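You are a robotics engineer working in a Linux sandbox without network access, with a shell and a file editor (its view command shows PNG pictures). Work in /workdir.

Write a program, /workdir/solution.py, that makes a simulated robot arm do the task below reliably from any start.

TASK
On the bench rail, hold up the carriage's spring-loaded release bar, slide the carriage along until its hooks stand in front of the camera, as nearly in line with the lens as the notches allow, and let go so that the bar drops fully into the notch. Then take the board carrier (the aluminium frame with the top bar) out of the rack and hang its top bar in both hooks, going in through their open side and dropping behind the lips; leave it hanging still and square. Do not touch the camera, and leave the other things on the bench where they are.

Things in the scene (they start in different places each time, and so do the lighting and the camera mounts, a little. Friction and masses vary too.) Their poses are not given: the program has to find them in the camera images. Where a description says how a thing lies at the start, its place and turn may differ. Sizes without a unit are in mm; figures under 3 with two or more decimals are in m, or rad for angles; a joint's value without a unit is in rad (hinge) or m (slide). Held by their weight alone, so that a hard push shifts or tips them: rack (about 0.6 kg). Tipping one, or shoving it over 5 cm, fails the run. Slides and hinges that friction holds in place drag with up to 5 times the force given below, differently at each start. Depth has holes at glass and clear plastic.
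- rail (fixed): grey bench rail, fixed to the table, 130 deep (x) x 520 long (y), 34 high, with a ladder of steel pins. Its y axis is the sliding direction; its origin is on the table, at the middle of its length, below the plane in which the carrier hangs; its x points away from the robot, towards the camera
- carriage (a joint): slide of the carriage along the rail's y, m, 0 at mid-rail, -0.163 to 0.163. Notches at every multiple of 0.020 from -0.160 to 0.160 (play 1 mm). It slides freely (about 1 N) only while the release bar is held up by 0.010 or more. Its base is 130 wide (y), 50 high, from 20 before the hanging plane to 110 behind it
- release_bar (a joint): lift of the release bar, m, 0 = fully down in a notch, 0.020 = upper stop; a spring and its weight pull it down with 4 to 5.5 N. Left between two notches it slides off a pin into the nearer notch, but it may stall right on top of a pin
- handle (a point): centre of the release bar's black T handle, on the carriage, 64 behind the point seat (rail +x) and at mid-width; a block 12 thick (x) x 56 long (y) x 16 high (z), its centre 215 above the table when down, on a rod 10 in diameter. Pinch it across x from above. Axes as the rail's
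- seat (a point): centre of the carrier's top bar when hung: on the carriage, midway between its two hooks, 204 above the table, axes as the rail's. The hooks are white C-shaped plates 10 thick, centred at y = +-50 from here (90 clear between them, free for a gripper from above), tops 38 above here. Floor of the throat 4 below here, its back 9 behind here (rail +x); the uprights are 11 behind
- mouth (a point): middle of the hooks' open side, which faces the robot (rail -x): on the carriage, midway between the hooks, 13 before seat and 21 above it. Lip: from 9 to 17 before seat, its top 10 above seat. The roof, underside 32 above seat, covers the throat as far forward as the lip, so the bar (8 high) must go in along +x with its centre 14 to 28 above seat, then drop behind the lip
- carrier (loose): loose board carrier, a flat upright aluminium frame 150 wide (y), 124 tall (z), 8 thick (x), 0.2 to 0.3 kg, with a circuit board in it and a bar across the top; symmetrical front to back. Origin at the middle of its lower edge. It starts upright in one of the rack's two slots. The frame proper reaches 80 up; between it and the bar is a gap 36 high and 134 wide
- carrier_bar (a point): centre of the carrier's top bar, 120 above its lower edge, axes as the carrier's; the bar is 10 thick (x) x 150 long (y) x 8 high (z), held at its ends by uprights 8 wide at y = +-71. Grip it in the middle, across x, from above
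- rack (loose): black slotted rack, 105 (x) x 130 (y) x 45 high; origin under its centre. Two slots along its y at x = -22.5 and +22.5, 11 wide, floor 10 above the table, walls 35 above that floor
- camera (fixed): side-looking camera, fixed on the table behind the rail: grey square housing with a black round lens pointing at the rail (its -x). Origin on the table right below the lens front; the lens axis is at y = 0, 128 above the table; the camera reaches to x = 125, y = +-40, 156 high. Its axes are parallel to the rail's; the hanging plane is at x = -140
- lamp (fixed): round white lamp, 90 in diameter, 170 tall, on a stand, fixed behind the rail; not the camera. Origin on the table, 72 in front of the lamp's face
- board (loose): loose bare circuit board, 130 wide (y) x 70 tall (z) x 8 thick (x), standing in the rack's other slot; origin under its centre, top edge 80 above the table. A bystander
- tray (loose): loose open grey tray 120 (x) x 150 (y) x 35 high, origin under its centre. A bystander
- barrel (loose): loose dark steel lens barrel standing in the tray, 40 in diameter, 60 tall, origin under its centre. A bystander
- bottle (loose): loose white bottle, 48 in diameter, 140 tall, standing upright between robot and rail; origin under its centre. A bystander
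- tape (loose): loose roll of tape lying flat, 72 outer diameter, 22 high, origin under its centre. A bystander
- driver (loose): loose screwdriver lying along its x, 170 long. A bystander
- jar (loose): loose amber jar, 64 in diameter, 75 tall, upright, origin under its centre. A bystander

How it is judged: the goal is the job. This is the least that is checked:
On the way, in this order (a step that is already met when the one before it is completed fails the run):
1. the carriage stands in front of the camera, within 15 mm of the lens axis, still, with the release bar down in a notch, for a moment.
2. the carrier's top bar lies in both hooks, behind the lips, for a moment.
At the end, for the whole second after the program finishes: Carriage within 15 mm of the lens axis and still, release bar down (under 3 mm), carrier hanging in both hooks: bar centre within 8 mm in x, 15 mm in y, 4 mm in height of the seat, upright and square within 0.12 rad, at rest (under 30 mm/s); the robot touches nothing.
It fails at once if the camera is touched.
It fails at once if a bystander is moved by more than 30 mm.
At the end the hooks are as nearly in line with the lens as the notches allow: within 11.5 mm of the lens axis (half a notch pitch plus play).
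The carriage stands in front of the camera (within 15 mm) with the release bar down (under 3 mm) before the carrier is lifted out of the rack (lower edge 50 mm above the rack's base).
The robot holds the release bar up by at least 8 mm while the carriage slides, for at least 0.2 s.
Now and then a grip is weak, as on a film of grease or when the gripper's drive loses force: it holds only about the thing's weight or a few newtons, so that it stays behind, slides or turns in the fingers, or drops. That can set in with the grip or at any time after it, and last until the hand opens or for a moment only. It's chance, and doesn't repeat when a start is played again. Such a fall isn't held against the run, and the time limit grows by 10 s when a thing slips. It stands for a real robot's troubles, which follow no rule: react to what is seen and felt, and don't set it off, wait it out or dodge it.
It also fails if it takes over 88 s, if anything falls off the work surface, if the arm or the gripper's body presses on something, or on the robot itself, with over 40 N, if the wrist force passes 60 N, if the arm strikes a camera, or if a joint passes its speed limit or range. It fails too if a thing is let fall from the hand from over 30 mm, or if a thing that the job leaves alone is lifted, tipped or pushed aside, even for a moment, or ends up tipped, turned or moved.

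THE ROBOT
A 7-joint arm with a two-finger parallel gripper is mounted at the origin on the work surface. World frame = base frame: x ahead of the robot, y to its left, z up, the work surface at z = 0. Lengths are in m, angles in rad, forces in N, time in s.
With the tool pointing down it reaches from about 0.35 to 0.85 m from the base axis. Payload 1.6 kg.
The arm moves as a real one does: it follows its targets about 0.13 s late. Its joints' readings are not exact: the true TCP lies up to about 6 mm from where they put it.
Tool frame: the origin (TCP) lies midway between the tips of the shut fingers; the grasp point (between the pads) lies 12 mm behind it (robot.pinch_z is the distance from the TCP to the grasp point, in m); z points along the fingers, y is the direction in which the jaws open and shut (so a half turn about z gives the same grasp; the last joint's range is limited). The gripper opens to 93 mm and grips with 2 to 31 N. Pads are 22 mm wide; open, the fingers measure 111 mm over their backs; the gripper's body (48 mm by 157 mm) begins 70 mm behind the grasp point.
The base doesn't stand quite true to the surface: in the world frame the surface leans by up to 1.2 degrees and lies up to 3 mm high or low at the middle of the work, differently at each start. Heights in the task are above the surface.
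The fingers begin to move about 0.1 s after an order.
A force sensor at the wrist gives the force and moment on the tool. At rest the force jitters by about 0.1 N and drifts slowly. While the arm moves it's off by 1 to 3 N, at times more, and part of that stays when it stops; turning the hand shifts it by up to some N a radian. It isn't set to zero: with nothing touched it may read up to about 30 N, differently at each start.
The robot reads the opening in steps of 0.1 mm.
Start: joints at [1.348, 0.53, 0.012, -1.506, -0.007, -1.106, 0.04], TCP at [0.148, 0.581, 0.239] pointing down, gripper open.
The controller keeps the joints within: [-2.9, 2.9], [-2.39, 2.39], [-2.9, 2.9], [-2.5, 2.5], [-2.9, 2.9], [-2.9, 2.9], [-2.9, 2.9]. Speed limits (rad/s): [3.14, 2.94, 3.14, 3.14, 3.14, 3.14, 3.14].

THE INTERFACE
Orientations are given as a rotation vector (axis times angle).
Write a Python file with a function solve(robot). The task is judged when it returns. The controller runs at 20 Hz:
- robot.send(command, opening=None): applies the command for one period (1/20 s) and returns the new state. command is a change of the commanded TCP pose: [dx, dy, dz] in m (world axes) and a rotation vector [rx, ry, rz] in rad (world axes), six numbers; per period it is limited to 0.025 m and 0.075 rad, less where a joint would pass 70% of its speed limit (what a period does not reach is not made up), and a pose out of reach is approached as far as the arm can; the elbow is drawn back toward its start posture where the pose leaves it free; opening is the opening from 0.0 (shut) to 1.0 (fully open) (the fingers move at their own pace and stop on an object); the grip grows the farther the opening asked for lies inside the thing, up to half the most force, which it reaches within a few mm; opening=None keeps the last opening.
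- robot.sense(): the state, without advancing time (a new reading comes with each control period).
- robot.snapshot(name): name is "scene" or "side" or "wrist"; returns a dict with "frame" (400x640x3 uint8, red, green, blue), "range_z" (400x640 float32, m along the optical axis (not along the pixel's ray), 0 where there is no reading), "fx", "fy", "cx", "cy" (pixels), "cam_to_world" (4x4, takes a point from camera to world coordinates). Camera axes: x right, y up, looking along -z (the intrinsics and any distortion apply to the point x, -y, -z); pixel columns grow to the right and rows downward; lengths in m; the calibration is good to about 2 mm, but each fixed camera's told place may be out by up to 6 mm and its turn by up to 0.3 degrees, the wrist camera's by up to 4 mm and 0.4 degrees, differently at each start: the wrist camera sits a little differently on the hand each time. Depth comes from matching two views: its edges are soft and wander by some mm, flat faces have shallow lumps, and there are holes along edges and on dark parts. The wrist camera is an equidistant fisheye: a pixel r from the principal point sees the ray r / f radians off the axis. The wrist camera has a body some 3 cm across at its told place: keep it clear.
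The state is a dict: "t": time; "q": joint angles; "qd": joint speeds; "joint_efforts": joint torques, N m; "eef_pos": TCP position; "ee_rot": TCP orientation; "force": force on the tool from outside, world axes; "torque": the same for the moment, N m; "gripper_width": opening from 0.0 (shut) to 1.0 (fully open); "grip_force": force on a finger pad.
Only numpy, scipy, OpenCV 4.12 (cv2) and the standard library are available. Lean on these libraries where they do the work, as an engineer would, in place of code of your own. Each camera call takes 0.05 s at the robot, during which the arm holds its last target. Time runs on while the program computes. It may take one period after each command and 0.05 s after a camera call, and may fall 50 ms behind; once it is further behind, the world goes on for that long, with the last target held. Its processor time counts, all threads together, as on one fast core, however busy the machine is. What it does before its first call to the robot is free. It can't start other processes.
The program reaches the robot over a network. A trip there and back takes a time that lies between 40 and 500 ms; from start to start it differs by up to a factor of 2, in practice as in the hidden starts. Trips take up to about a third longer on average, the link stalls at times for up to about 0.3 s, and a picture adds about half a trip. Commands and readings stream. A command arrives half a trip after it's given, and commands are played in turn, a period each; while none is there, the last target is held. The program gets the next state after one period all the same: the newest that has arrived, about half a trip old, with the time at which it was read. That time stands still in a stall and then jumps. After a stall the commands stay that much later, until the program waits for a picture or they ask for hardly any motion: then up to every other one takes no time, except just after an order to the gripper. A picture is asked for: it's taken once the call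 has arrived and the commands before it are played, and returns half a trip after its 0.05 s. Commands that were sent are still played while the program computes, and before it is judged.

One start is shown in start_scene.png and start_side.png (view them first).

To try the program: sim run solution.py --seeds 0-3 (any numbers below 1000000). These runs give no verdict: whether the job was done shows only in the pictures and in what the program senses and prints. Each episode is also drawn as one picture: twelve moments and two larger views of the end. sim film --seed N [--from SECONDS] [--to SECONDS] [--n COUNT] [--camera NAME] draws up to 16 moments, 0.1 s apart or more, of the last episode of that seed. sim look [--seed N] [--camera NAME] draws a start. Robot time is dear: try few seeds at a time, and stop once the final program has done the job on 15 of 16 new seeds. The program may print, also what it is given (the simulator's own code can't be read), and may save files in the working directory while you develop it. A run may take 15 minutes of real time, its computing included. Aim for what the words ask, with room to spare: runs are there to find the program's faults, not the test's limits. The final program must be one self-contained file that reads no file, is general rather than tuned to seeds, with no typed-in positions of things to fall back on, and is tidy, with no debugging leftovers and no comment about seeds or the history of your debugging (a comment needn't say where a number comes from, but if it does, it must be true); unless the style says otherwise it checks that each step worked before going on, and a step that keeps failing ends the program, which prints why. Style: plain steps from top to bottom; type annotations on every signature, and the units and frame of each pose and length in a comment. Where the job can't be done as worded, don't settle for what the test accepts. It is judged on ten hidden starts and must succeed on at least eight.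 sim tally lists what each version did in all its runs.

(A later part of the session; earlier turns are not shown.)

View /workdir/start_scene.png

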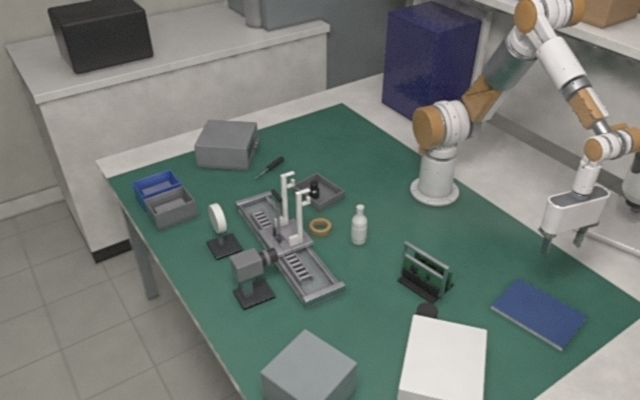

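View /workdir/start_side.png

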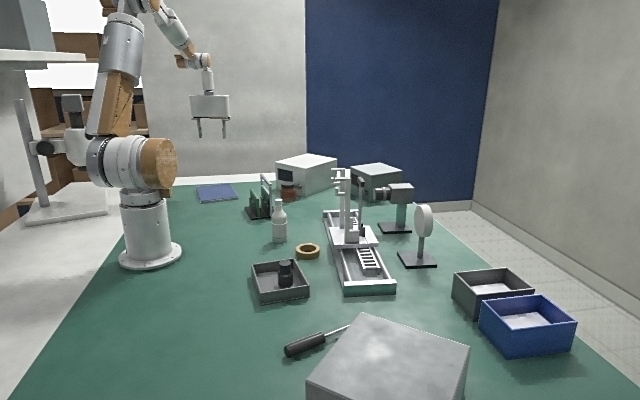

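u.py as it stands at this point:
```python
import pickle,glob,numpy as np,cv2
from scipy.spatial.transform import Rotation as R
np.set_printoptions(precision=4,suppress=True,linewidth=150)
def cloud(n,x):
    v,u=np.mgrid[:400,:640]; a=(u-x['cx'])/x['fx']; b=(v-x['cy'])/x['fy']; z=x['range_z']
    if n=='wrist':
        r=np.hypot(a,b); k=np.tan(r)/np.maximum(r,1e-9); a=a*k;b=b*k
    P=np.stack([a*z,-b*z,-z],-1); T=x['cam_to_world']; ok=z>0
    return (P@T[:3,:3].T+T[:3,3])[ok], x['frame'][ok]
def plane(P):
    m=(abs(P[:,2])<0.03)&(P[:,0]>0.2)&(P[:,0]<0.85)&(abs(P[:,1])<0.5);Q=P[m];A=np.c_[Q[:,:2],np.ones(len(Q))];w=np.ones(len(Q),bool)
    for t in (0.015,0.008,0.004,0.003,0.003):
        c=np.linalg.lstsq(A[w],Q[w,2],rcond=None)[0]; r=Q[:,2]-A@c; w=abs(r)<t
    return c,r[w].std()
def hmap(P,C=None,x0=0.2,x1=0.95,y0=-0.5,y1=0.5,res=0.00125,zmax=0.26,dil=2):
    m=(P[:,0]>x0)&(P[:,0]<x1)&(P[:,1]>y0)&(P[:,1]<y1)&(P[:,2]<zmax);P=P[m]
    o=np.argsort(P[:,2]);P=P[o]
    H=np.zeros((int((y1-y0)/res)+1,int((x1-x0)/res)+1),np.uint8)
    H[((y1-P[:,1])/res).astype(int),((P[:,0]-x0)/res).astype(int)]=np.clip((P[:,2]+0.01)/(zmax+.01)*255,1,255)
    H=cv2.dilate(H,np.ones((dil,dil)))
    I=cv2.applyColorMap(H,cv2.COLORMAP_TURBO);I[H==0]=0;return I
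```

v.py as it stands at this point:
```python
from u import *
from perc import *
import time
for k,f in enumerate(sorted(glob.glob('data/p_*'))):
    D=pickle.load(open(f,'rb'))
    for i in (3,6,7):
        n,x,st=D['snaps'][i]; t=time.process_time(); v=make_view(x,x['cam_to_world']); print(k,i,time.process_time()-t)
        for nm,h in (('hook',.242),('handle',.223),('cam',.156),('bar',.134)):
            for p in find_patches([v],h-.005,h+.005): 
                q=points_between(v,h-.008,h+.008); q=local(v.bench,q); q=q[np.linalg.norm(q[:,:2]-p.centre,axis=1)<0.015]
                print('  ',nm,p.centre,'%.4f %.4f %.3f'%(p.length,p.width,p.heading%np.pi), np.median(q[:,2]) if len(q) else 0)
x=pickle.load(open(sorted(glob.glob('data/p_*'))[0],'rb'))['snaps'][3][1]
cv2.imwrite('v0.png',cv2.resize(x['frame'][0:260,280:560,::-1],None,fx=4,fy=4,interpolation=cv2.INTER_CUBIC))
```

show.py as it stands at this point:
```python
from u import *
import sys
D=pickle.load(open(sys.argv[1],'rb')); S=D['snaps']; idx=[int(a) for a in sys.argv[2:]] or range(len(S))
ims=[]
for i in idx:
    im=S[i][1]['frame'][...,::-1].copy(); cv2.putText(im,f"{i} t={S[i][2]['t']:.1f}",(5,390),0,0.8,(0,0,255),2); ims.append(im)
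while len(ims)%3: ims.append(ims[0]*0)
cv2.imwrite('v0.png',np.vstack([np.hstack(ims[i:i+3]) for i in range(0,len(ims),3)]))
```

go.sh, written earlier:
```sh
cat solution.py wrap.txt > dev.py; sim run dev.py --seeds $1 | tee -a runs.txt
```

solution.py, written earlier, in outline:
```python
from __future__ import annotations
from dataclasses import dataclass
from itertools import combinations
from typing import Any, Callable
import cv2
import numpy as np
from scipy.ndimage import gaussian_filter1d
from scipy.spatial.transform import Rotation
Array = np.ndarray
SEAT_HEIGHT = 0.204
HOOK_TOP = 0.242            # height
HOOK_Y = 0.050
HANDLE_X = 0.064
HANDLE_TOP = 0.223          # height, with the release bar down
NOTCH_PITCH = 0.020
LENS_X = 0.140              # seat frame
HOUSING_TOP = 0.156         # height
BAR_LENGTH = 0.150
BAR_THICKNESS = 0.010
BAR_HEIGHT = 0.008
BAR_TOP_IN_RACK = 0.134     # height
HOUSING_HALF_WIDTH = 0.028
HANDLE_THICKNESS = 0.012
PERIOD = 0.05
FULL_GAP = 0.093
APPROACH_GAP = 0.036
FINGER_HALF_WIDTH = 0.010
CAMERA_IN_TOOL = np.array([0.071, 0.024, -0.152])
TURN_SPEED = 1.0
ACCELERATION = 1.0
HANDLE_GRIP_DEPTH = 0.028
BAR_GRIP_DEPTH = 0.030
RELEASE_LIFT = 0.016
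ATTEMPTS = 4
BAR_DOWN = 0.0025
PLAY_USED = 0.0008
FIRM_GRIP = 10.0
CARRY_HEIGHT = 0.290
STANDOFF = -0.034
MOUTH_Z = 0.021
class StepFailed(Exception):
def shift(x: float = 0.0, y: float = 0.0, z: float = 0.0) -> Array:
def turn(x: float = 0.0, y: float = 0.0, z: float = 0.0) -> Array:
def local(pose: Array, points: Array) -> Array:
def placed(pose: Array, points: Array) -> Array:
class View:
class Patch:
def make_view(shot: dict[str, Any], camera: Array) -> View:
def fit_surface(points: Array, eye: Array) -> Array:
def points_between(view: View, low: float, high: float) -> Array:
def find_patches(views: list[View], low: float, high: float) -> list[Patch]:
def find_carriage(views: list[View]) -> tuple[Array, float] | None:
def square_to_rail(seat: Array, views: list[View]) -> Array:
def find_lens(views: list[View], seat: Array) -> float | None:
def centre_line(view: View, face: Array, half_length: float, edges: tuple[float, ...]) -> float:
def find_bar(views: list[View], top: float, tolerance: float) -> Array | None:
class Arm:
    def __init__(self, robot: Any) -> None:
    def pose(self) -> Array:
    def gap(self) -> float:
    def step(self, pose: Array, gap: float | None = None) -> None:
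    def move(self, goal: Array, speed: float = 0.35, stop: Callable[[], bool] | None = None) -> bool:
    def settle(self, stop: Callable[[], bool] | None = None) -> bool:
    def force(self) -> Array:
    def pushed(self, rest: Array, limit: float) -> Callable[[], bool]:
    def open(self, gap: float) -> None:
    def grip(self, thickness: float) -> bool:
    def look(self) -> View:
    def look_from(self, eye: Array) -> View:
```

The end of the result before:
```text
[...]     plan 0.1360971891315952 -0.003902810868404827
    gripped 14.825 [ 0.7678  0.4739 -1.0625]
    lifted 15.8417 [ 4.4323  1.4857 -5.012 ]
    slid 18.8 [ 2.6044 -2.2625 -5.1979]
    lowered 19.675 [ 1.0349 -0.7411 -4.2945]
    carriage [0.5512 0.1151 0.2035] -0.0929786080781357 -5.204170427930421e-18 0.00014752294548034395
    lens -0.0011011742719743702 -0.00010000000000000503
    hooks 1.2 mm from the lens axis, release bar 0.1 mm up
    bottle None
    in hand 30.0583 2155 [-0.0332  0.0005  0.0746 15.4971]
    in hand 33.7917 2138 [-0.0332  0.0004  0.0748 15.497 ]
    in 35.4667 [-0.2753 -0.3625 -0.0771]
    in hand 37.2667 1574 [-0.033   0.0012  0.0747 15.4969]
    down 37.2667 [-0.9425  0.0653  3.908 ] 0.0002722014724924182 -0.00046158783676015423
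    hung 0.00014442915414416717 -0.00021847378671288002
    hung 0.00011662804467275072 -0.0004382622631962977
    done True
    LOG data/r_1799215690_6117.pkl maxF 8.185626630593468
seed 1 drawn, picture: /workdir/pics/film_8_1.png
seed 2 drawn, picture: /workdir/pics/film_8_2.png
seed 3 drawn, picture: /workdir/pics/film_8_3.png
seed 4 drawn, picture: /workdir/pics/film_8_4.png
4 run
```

```bash
cd /workdir; cat > v.py <<'E'
from u import *
import solution as S, sys
ims=[]
for f,i in (('data/r_1799215690_6117.pkl',3),('data/r_1799215690_6117.pkl',5),('data/r_1799215689_6116.pkl',3),('data/r_1799215689_6115.pkl',3)):
    x=pickle.load(open(f,'rb'))['snaps'][i][1]
    ims.append(cv2.resize(x['frame'][50:180,330:530,::-1],None,fx=4,fy=4,interpolation=cv2.INTER_CUBIC))
cv2.imwrite('v0.png',np.vstack([np.hstack(ims[:2]),np.hstack(ims[2:])]))
E
python3 v.py
```

View /workdir/v0.png

View /workdir/pics/film_8_4.png

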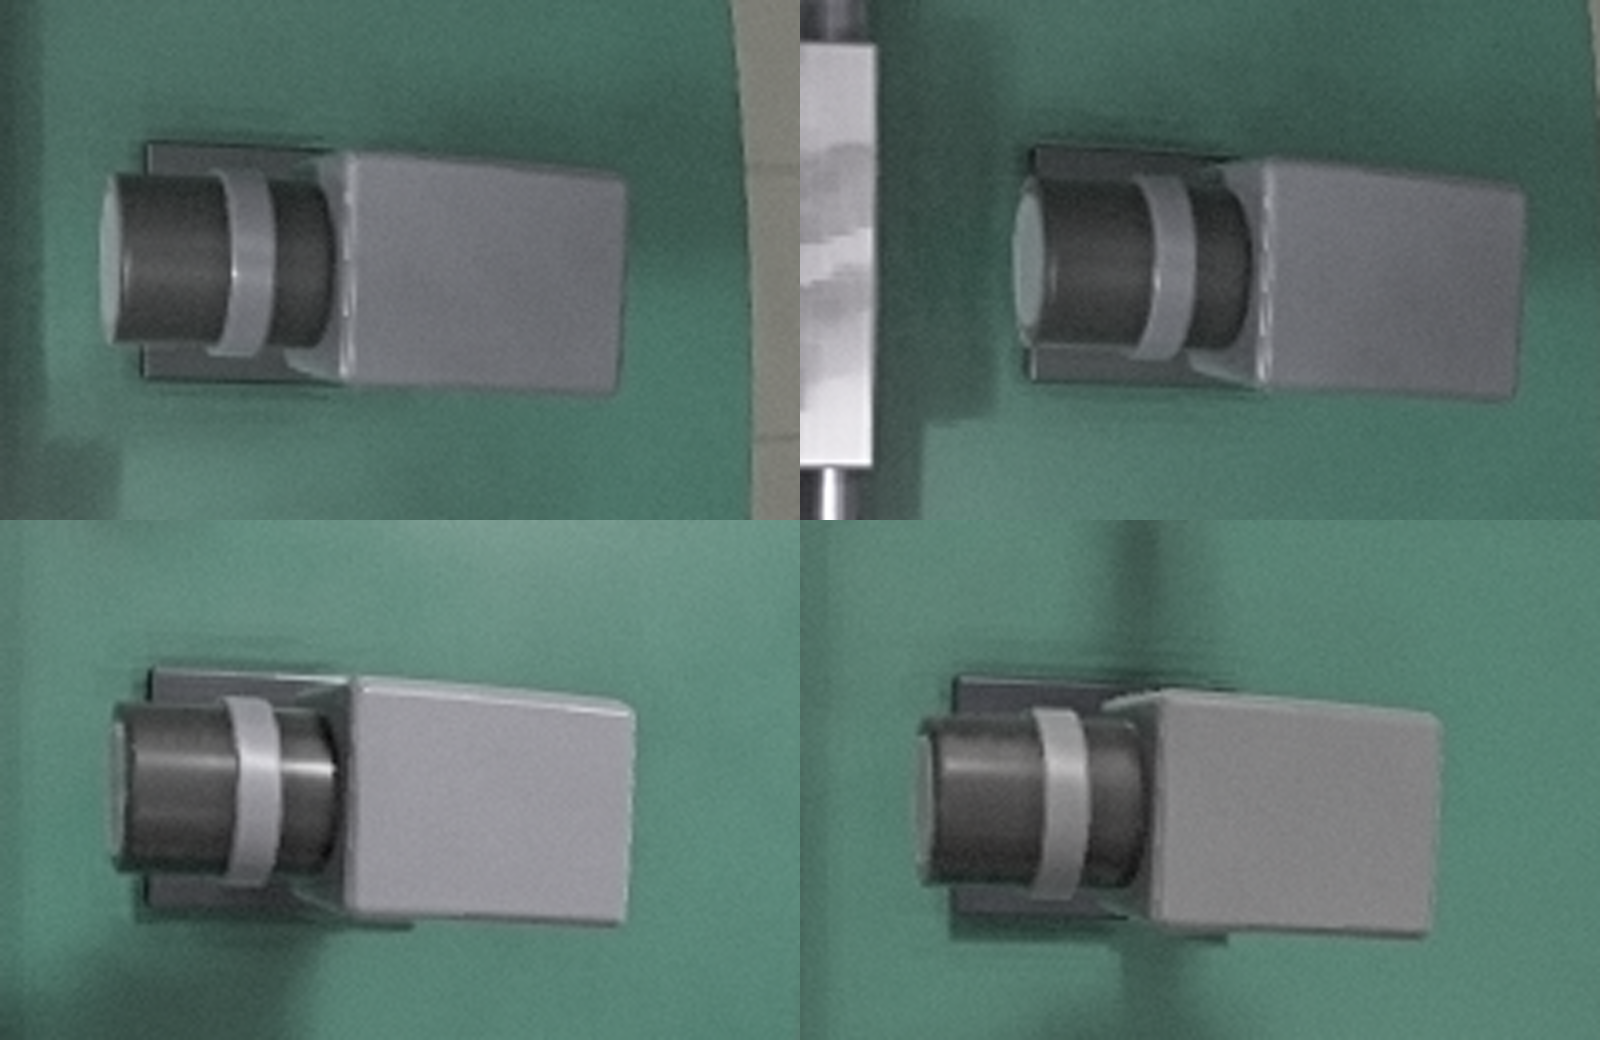

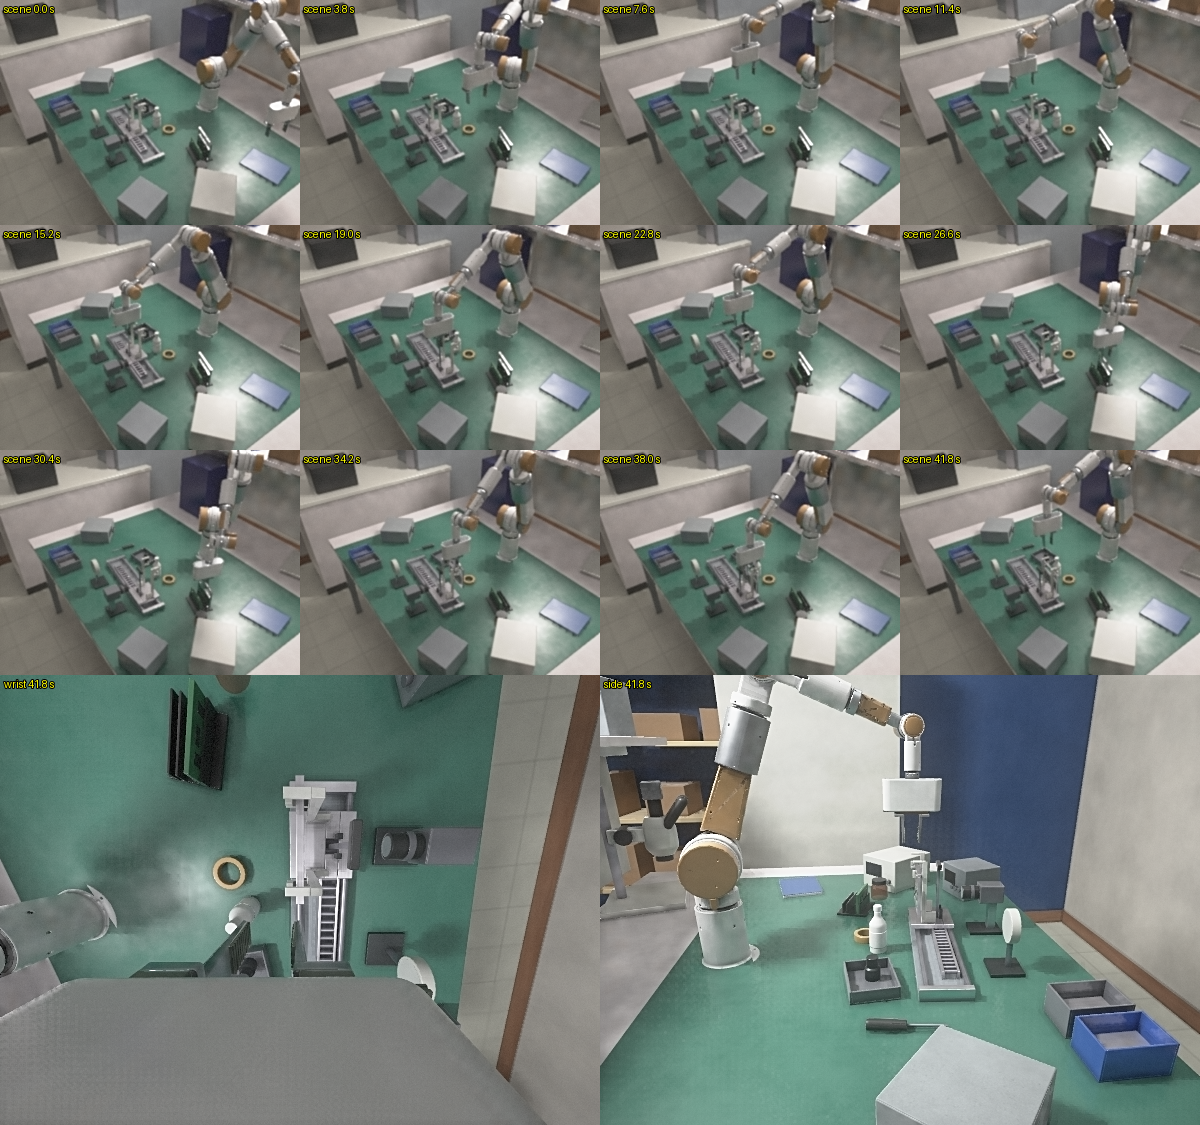

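```bash
cd /workdir; sh go.sh 5-10 | grep -v "carriage \[\|cal \["
```

```text
seed 5: ran (41.77 s)
  peaks (forces smoothed over 0.04 s; joint_speed as a share of its limit): {'wrist_N': 6.96, 'joint_speed': 0.27}
  printed:
    7.3083 [0.5604 0.1058 0.2037] -0.11097003420020224 [0.3944 0.31   0.1328]
    lens -0.11111239623313579 -0.00020000000000000486
    plan -0.1112881001493424 0.008711899850657595
    gripped 14.3417 [-1.4357 -0.6374  1.7251]
    lifted 15.2583 [-0.5068 -0.244  -5.0615]
    slid 17.85 [ 2.9597  1.9915 -4.8738]
    lowered 18.7083 [ 4.7409  2.263  -3.9075]
    lens 0.007684589423904321 0.00019999999999999445
    hooks 7.9 mm from the lens axis, release bar 0.1 mm up
    bottle -0.0894967320892986
    in hand 28.8917 2183 [-0.033  -0.0001  0.074  15.4999]
    in hand 33.7583 2060 [-0.0327 -0.0005  0.0737 15.4999]
    in 35.3583 [-0.194   0.0073  0.0884]
    in hand 37.1417 1484 [-0.0327 -0.0002  0.0737 15.4998]
    down 37.1417 [-0.8559  0.2651  3.3274] 0.00022768957579445912 -0.0004055605605153198
    hung 0.0004841118003546237 -0.000406092040691388
    hung 5.536813027295994e-05 -0.00010854898238331747
    done True
    LOG data/r_1799215774_10123.pkl maxF 7.146078714382559
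seed 6: ran (40.19 s, 0.05 s of it while the program computed)
  peaks (forces smoothed over 0.04 s; joint_speed as a share of its limit): {'wrist_N': 7.83, 'joint_speed': 0.28}
  printed:
    7.3667 [ 0.5599 -0.0036  0.2081] -0.08650198453052081 [0.4249 0.2676 0.137 ]
    lens -0.0887983775418159 -5.204170427930421e-18
    plan -0.08798477128330853 -0.007984771283308531
    gripped 14.4833 [ 0.3891 -0.0907  0.3368]
    lifted 15.6417 [ 4.4411  1.3247 -5.0121]
    slid 17.775 [ 5.687   2.4863 -5.1099]
    lowered 18.575 [ 4.6362  2.3493 -4.4249]
    lens -0.007385866748156582 0.0002999999999999943
    hooks 7.1 mm from the lens axis, release bar -0.1 mm up
    bottle -0.07510011230479566
    in hand 28.5333 1994 [-0.0336 -0.0003  0.0743 15.4993]
    in hand 32.725 2099 [-0.0334  0.0022  0.0742 15.4992]
    in 34.175 [ 0.311  -0.3672 -0.2759]
    in hand 35.7833 1536 [-0.0333  0.0038  0.0742 15.4991]
    down 35.7833 [-0.2582 -0.1391  1.9365] 0.00025568422115908616 -0.0002585607582533706
    hung 0.00017528326366786153 -0.000349915385682977
    hung 0.00011281143376508865 -0.00034126473428940486
    done True
    LOG data/r_1799215774_10124.pkl maxF 7.717163207866848
seed 7: ran (43.48 s, 0.12 s of it while the program computed)
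  peaks (forces smoothed over 0.04 s; joint_speed as a share of its limit): {'wrist_N': 7.13, 'joint_speed': 0.27}
  printed:
    10.3333 [ 0.5546 -0.0486  0.2067] 0.1318612518700871 [ 0.4452 -0.1293  0.1302]
    lens 0.13151640377242613 -5.204170427930421e-18
    plan 0.131886071815856 -0.008113928184144026
    gripped 18.1083 [0.0469 0.0249 0.0592]
    lifted 19.1167 [ 3.6443 -1.5235 -5.4321]
    slid 22.0417 [-0.9292 -2.9023 -4.9241]
    lowered 22.9167 [-4.3444 -1.4418 -4.4688]
    lens -0.0073924534563650736 -5.204170427930421e-18
    hooks 7.4 mm from the lens axis, release bar 0.1 mm up
    bottle -0.14834697987740045
    in hand 32.05 2160 [-0.0333  0.0016  0.0761 15.4978]
    in hand 35.725 2194 [-0.0331  0.0009  0.0756 15.4979]
    in 37.2417 [0.1292 0.0414 0.0436]
    in hand 39.1 1603 [-0.0332  0.0014  0.0762 15.4978]
    down 39.1 [-1.1133  0.3715  4.773 ] 0.0003279702910346065 -0.00031034976238500145
    hung 0.0005296110193185509 -0.00030079966462574336
    hung -0.00019155489727406847 -7.771345503396546e-05
    done True
    LOG data/r_1799215773_10127.pkl maxF 7.1216546815311546
seed 8: ran (14.34 s)
  peaks (forces smoothed over 0.04 s; joint_speed as a share of its limit): {'wrist_N': 1.76, 'joint_speed': 0.27}
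  printed:
    stopped: the carriage, the camera and the carrier were not all found
    LOG data/r_1799215741_10126.pkl maxF 2.50122696634483
seed 9: ran (42.08 s, 0.3 s of it while the program computed)
  peaks (forces smoothed over 0.04 s; joint_speed as a share of its limit): {'wrist_N': 8.29, 'joint_speed': 0.27}
  printed:
    9.7167 [0.5229 0.0348 0.2042] 0.061772458850021125 [ 0.442  -0.2798  0.1325]
    lens 0.062207522647524195 -5.204170427930421e-18
    plan 0.06289004312077422 0.002890043120774219
    gripped 16.5 [-0.5605  0.1948  2.3765]
    lifted 17.4917 [ 0.586   0.7324 -5.0842]
    slid 18.95 [-3.5778 -1.2405 -4.6738]
    lowered 19.75 [-6.3485 -1.4919 -3.7898]
    lens 0.0016924975339834567 0.0003999999999999941
    hooks 2.1 mm from the lens axis, release bar -0.0 mm up
    bottle -0.08329600439857626
    in hand 29.4833 2126 [-0.033   0.001   0.0732 15.4908]
    in hand 34.575 2006 [-0.0327  0.0013  0.0731 15.4909]
    in 36.0583 [0.2537 0.1182 0.0813]
    in hand 37.9333 1407 [-0.0328  0.0022  0.0732 15.4909]
    down 37.9333 [ 0.0933 -0.2466  0.3391] 3.7160483132072126e-05 -0.00024289193679126266
    hung 0.0002691344008461384 -8.246242622415162e-05
    hung -0.00047789342665795047 -0.00013579015356757554
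    done True
    LOG data/r_1799215787_10916.pkl maxF 8.256452332286212
seed 10: ran (37.53 s)
  peaks (forces smoothed over 0.04 s; joint_speed as a share of its limit): {'wrist_N': 8.27, 'joint_speed': 0.27}
  printed:
    7.625 [0.5369 0.0554 0.2035] 0.09875714059419288 [0.4569 0.1635 0.1312]
    lens 0.09904055550868263 -0.00020000000000000486
    plan 0.09879838792509528 -0.001201612074904726
    gripped 14.3083 [-1.543   0.4891  2.9381]
    lifted 15.35 [ 1.282   1.4071 -5.0722]
    slid 17.5417 [-4.902  -1.6745 -5.0831]
    lowered 18.4 [-5.5675 -2.0618 -4.2362]
    lens -0.0020427403469424447 0.0002999999999999943
    hooks 1.7 mm from the lens axis, release bar -0.1 mm up
    bottle -0.0765854864011879
    in hand 26.9917 1931 [-0.0336 -0.0002  0.0742 15.4958]
    in hand 29.8417 1962 [-0.0337  0.0011  0.0743 15.4959]
    in 31.3333 [0.024  0.1832 0.0112]
    in hand 33.1917 1391 [-0.0335  0.0033  0.0743 15.4956]
    down 33.1917 [-1.1155 -0.6163  5.9395] 0.00040808483101698766 -0.0005211851933516127
    hung -0.0007072552034231124 -0.0006245748875320853
    hung 5.698435882200592e-05 -0.0006817589815665171
    done True
    LOG data/r_1799215800_11907.pkl maxF 8.498587829764805
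seed 5 drawn, picture: /workdir/pics/film_14_5.png
seed 6 drawn, picture: /workdir/pics/film_14_6.png
seed 7 drawn, picture: /workdir/pics/film_14_7.png
seed 8 drawn, picture: /workdir/pics/film_14_8.png
seed 9 drawn, picture: /workdir/pics/film_14_9.png
seed 10 drawn, picture: /workdir/pics/film_14_10.png
6 run
```

```bash
cd /workdir; python3 show.py data/r_1799215741_10126.pkl 1 2 3 4; cat > v.py <<'E'
from u import *
from solution import *
D=pickle.load(open('data/r_1799215741_10126.pkl','rb'))
V=[make_view(x,x['cam_to_world']) for n,x,s in D['snaps'][1:]]
for k in range(1,5):
    vs=V[:k]; c=find_carriage(vs[-1:]) or find_carriage(vs); print(k,c and c[0][:3,3], c and find_lens(vs,c[0]), find_bar(vs,.134,.006))
    for h,t in ((.134,.006),(.156,.005)):
      for p in find_patches(vs,h-t,h+t): print('   ',h,p)
E
python3 v.py
```

View /workdir/v0.png

```text
1 None None [[ 0.984   0.1783  0.007   0.3784]
 [-0.1783  0.984  -0.0021  0.274 ]
 [-0.0073  0.0008  1.      0.13  ]
 [ 0.      0.      0.      1.    ]]
    0.134 Patch(centre=array([0.005 , 0.0605]), length=np.float64(0.0400961914040154), width=np.float64(0.005063547929933562), heading=np.float64(3.0133626690380866))
    0.134 Patch(centre=array([0.3701, 0.0179]), length=np.float64(0.020096075464866303), width=np.float64(0.01649040123980633), heading=np.float64(2.209189038985387))
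    0.134 Patch(centre=array([0.3775, 0.2743]), length=np.float64(0.14093400222253288), width=np.float64(0.01053322591883371), heading=np.float64(1.391533596005743))
    0.134 Patch(centre=array([0.572, 0.029]), length=np.float64(0.009278420807535492), width=np.float64(0.005399669435509832), heading=np.float64(-2.9745547121608387))
    0.134 Patch(centre=array([0.7508, 0.0836]), length=np.float64(0.12040794614334316), width=np.float64(0.008257834970594714), heading=np.float64(-2.9671961505010884))
    0.156 Patch(centre=array([-0.0004,  0.0601]), length=np.float64(0.029091176166206722), width=np.float64(0.012197755861425214), heading=np.float64(-2.8772619894566254))
    0.156 Patch(centre=array([0.779 , 0.0709]), length=np.float64(0.07661976703287032), width=np.float64(0.04959801673175518), heading=np.float64(2.813148305169896))
2 None None [[ 0.9848  0.1738  0.0052  0.3785]
 [-0.1738  0.9848 -0.003   0.2727]
 [-0.0056  0.0021  1.      0.13  ]
 [ 0.      0.      0.      1.    ]]
    0.134 Patch(centre=array([0.0339, 0.018 ]), length=np.float64(0.11308463939816674), width=np.float64(0.0490895572190421), heading=np.float64(1.9271838315623069))
    0.134 Patch(centre=array([0.3696, 0.0159]), length=np.float64(0.02253373448190013), width=np.float64(0.02098721719660518), heading=np.float64(1.1180515486206524))
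    0.134 Patch(centre=array([0.3778, 0.2731]), length=np.float64(0.14340054808897368), width=np.float64(0.010798158457538454), heading=np.float64(1.3961280402317768))
    0.134 Patch(centre=array([0.5722, 0.0291]), length=np.float64(0.009278169335199538), width=np.float64(0.005402533812789087), heading=np.float64(-2.974300742945099))
    0.134 Patch(centre=array([0.7509, 0.083 ]), length=np.float64(0.119472684425322), width=np.float64(0.00943581940681381), heading=np.float64(-2.9669604289010114))
    0.134 Patch(centre=array([ 0.7865, -0.0756]), length=np.float64(0.02179179052838054), width=np.float64(0.00555546960165626), heading=np.float64(-2.988039917511382))
    0.156 Patch(centre=array([-0.0001,  0.0603]), length=np.float64(0.029090529207921084), width=np.float64(0.012195860233621375), heading=np.float64(-2.8774479570261486))
    0.156 Patch(centre=array([0.0397, 0.0085]), length=np.float64(0.09858637212339785), width=np.float64(0.0387494213063567), heading=np.float64(1.5635057408671311))
    0.156 Patch(centre=array([0.0428, 0.0097]), length=np.float64(0.026139835699080002), width=np.float64(0.009913771002385302), heading=np.float64(1.7038852595908045))
    0.156 Patch(centre=array([0.7789, 0.0634]), length=np.float64(0.07335256514572897), width=np.float64(0.054276862891477554), heading=np.float64(3.0649542034156787))
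    0.156 Patch(centre=array([ 0.7889, -0.0896]), length=np.float64(0.023755347386597347), width=np.float64(0.013028292651481255), heading=np.float64(-2.9964195089007664))
3 None None [[ 0.9848  0.1738  0.0031  0.3785]
 [-0.1738  0.9848 -0.0037  0.2727]
 [-0.0037  0.0031  1.      0.13  ]
 [ 0.      0.      0.      1.    ]]
    0.134 Patch(centre=array([0.0324, 0.0114]), length=np.float64(0.11386563709312414), width=np.float64(0.05796250029495649), heading=np.float64(1.7317074928041016))
    0.134 Patch(centre=array([0.3699, 0.016 ]), length=np.float64(0.02254047351284491), width=np.float64(0.020996691200285966), heading=np.float64(1.1181701787012723))
    0.134 Patch(centre=array([0.3781, 0.2732]), length=np.float64(0.14340258529040978), width=np.float64(0.01079812968369509), heading=np.float64(1.3961287076310578))
    0.134 Patch(centre=array([0.5725, 0.0292]), length=np.float64(0.00927778803702295), width=np.float64(0.005404188995189879), heading=np.float64(-2.9740415931235775))
    0.134 Patch(centre=array([0.7512, 0.0831]), length=np.float64(0.1194726900833687), width=np.float64(0.00943292145652648), heading=np.float64(-2.9669759687430286))
    0.134 Patch(centre=array([ 0.7868, -0.0755]), length=np.float64(0.02177859044661401), width=np.float64(0.005554667078037867), heading=np.float64(-2.988188319666505))
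    0.156 Patch(centre=array([0.0003, 0.0604]), length=np.float64(0.029089740669751965), width=np.float64(0.012195102229207402), heading=np.float64(-2.8776246674185275))
    0.156 Patch(centre=array([0.0404, 0.0035]), length=np.float64(0.10551221369795444), width=np.float64(0.03739538991241036), heading=np.float64(1.5176858406245577))
    0.156 Patch(centre=array([0.7792, 0.0635]), length=np.float64(0.07335575429781371), width=np.float64(0.054275015220533976), heading=np.float64(3.064916874511649))
    0.156 Patch(centre=array([ 0.7893, -0.0891]), length=np.float64(0.023519184700790174), width=np.float64(0.013595264665715256), heading=np.float64(-2.876069372474358))
    0.156 Patch(centre=array([ 0.7955, -0.1465]), length=np.float64(0.027345743228953334), width=np.float64(0.012872784720520822), heading=np.float64(2.9297764985179224))
4 None None [[ 0.9848  0.1738  0.0012  0.3785]
 [-0.1738  0.9848 -0.0046  0.2727]
 [-0.002   0.0043  1.      0.1299]
 [ 0.      0.      0.      1.    ]]
    0.134 Patch(centre=array([0.0326, 0.0115]), length=np.float64(0.11386627683709871), width=np.float64(0.05795896540940474), heading=np.float64(1.7317203014342548))
    0.134 Patch(centre=array([0.3701, 0.0161]), length=np.float64(0.02254728811807788), width=np.float64(0.021004798717980944), heading=np.float64(1.118223563559813))
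    0.134 Patch(centre=array([0.3783, 0.2733]), length=np.float64(0.14340469135703), width=np.float64(0.010798067784971666), heading=np.float64(1.396130758196952))
    0.134 Patch(centre=array([0.5727, 0.0293]), length=np.float64(0.009277436204996992), width=np.float64(0.005406691281365894), heading=np.float64(-2.9737816778827164))
    0.134 Patch(centre=array([0.7514, 0.0832]), length=np.float64(0.11947220778977152), width=np.float64(0.009428477685935764), heading=np.float64(-2.9669955518181816))
    0.134 Patch(centre=array([ 0.787 , -0.0754]), length=np.float64(0.021764837276148086), width=np.float64(0.005553173660710814), heading=np.float64(-2.988346715266529))
    0.156 Patch(centre=array([0.0006, 0.0605]), length=np.float64(0.029088831249657807), width=np.float64(0.012193530352686499), heading=np.float64(-2.8778101280233988))
    0.156 Patch(centre=array([0.0407, 0.0036]), length=np.float64(0.10551063136987254), width=np.float64(0.037386455149292154), heading=np.float64(1.51770741964249))
    0.156 Patch(centre=array([0.7794, 0.0636]), length=np.float64(0.07335854464218228), width=np.float64(0.05427253258645144), heading=np.float64(3.0648784516235277))
    0.156 Patch(centre=array([ 0.7896, -0.089 ]), length=np.float64(0.023522556746403467), width=np.float64(0.013596181819488184), heading=np.float64(-2.87653919793457))
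    0.156 Patch(centre=array([ 0.7958, -0.1464]), length=np.float64(0.02734254725300367), width=np.float64(0.012879333023956024), heading=np.float64(2.9299477046515277))
```

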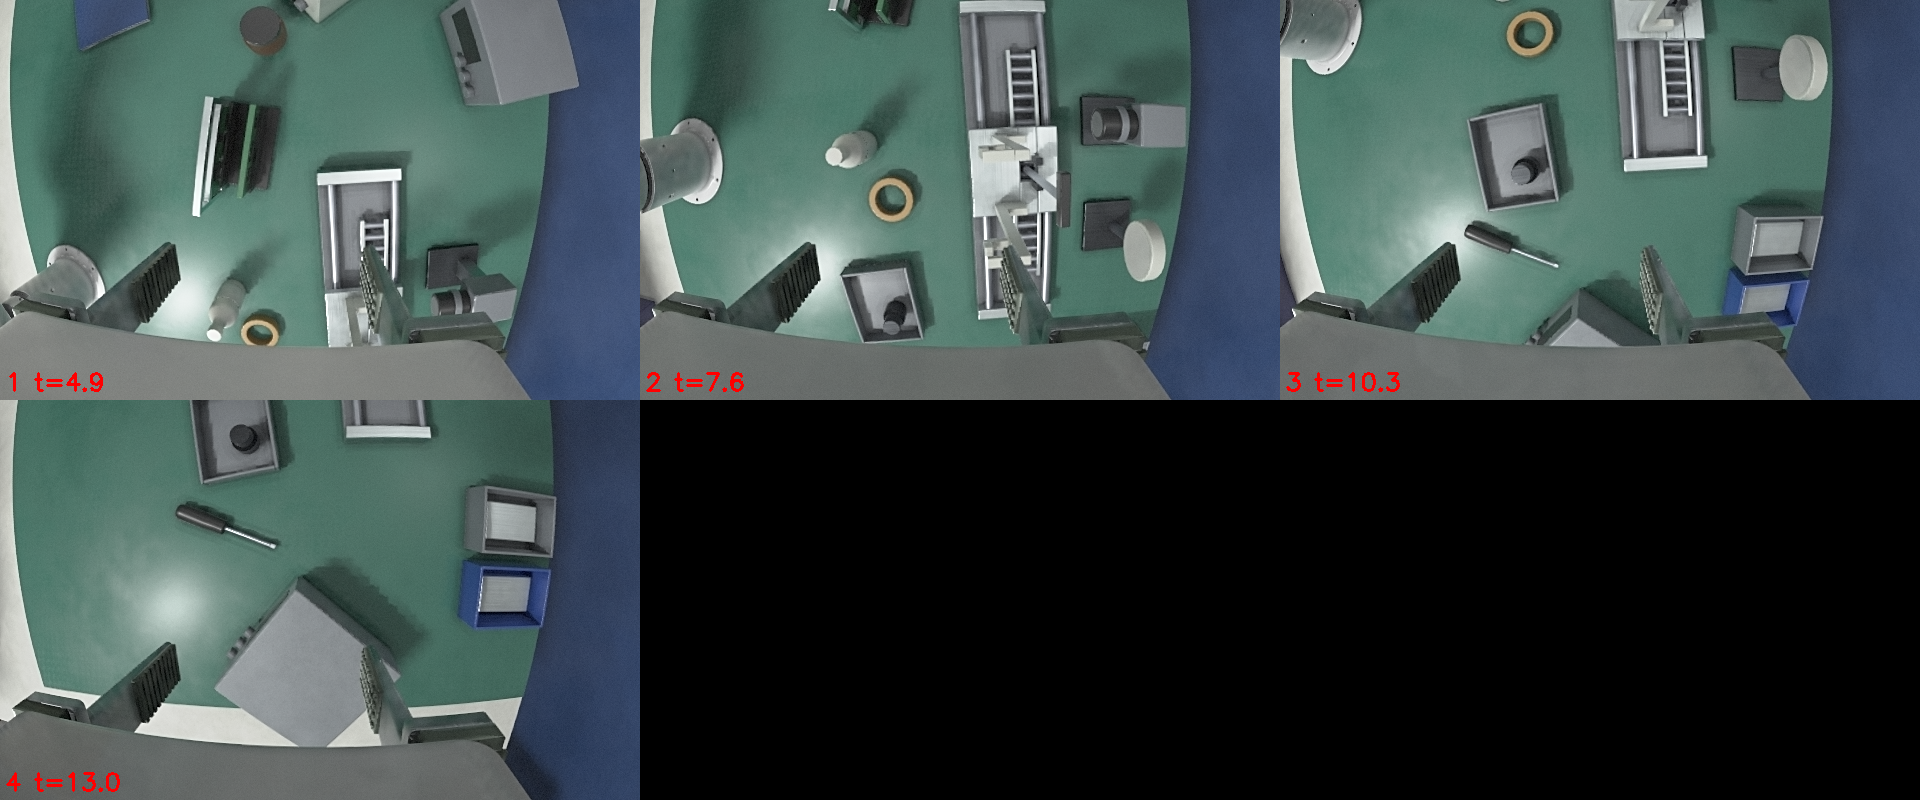

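```bash
cd /workdir; cat > v.py <<'E'
from u import *
from solution import *
def chroma(view,face):
    step=0.0001; across=np.arange(-0.036,0.036,step)
    x,y=np.meshgrid(np.linspace(-0.005,0.028,40),across)
    ray=local(view.camera,placed(face,np.dstack([x,y,0*x]))); f,cx,cy=view.lens
    r=np.hypot(ray[...,0],ray[...,1]); s=f*np.arctan2(r,-ray[...,2])/r
    st=cv2.remap(view.image.astype(np.float32),(cx+s*ray[...,0]).astype(np.float32),(cy-s*ray[...,1]).astype(np.float32),cv2.INTER_CUBIC).mean(1)
    g=st[:,1]-st[:,0]; d=gaussian_filter1d(g,6,order=1)
    a,b=across[np.argmin(d)],across[np.argmax(d)]; return (a+b)/2,b-a
for f in sorted(glob.glob('data/r_*')):
    D=pickle.load(open(f,'rb'))
    if len(D['snaps'])<8: continue
    V=[make_view(x,x['cam_to_world']) for n,x,s in D['snaps'][1:]]
    bar=None
    for v in V[:4]:
        b=find_bar([v],.134,.006)
        if b is not None: bar=b;break
    for v in V[3:]:
        c=find_carriage([v])
        if c and abs(v.camera[2,3]-0.455)<0.02:
            seat=c[0]; y=find_lens([v],seat)
            if y is not None and abs(y)<0.012:
                q=local(seat,points_between(v,.151,.160)); q=q[(q[:,0]>.2)&(q[:,0]<.26)&(abs(q[:,1])<.05)]
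                h=local(seat,points_between(v,.237,.246)); h=h[(abs(h[:,0])<.03)&(abs(abs(h[:,1])-.05)<.01)]
                hm=(h[h[:,1]>0,1].mean()+h[h[:,1]<0,1].mean())/2
                dc,w=chroma(v,seat@shift(.23,y,.156-.204))
                dh=centre_line(v,seat@shift(z=.038),.012,(.045,.055))
                B=np.linalg.inv(seat)@bar if bar is not None else np.eye(4)
                print(f[-9:],'rgb %.2f (w %.1f) patch %.2f  mean %.2f pct %.2f'%((y+dc-dh)*1e3,w*1e3,y*1e3,(q[:,1].mean()-hm)*1e3,(np.percentile(q[:,1],[5,95]).mean()-hm)*1e3),'bar',B[:2,3],'%.2f'%np.arctan2(B[1,0],B[0,0])); break
E
python3 v.py
```

```text
_4046.pkl rgb -7.60 (w 55.5) patch -7.05  mean -6.89 pct -6.96 bar [-0.1381 -0.2355] -0.38
_6112.pkl rgb -6.56 (w 55.0) patch -6.66  mean -6.32 pct -6.40 bar [-0.1388 -0.2356] -0.38
_6115.pkl rgb 2.52 (w 55.1) patch 2.37  mean 2.51 pct 2.53 bar [-0.1426  0.3651] 0.26
_6116.pkl rgb -5.34 (w 55.1) patch -5.19  mean -5.15 pct -5.15 bar [-0.1584  0.367 ] 0.01
_6117.pkl rgb -0.60 (w 55.2) patch -1.10  mean -1.09 pct -1.14 bar [-0.2231  0.1914] -0.21
10127.pkl rgb -7.09 (w 54.6) patch -7.19  mean -7.01 pct -7.11 bar [-0.1066 -0.2269] 0.17
10123.pkl rgb 7.93 (w 55.3) patch 8.18  mean 8.06 pct 8.05 bar [-0.1774  0.3135] 0.71
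10124.pkl rgb -6.79 (w 55.0) patch -7.29  mean -7.07 pct -7.17 bar [-0.142   0.3489] -0.29
10916.pkl rgb 2.04 (w 55.1) patch 1.79  mean 1.94 pct 1.94 bar [-0.1017 -0.3689] -0.24
11907.pkl rgb -1.79 (w 55.5) patch -1.84  mean -1.70 pct -1.77 bar [-0.0875  0.0015] -0.08
```

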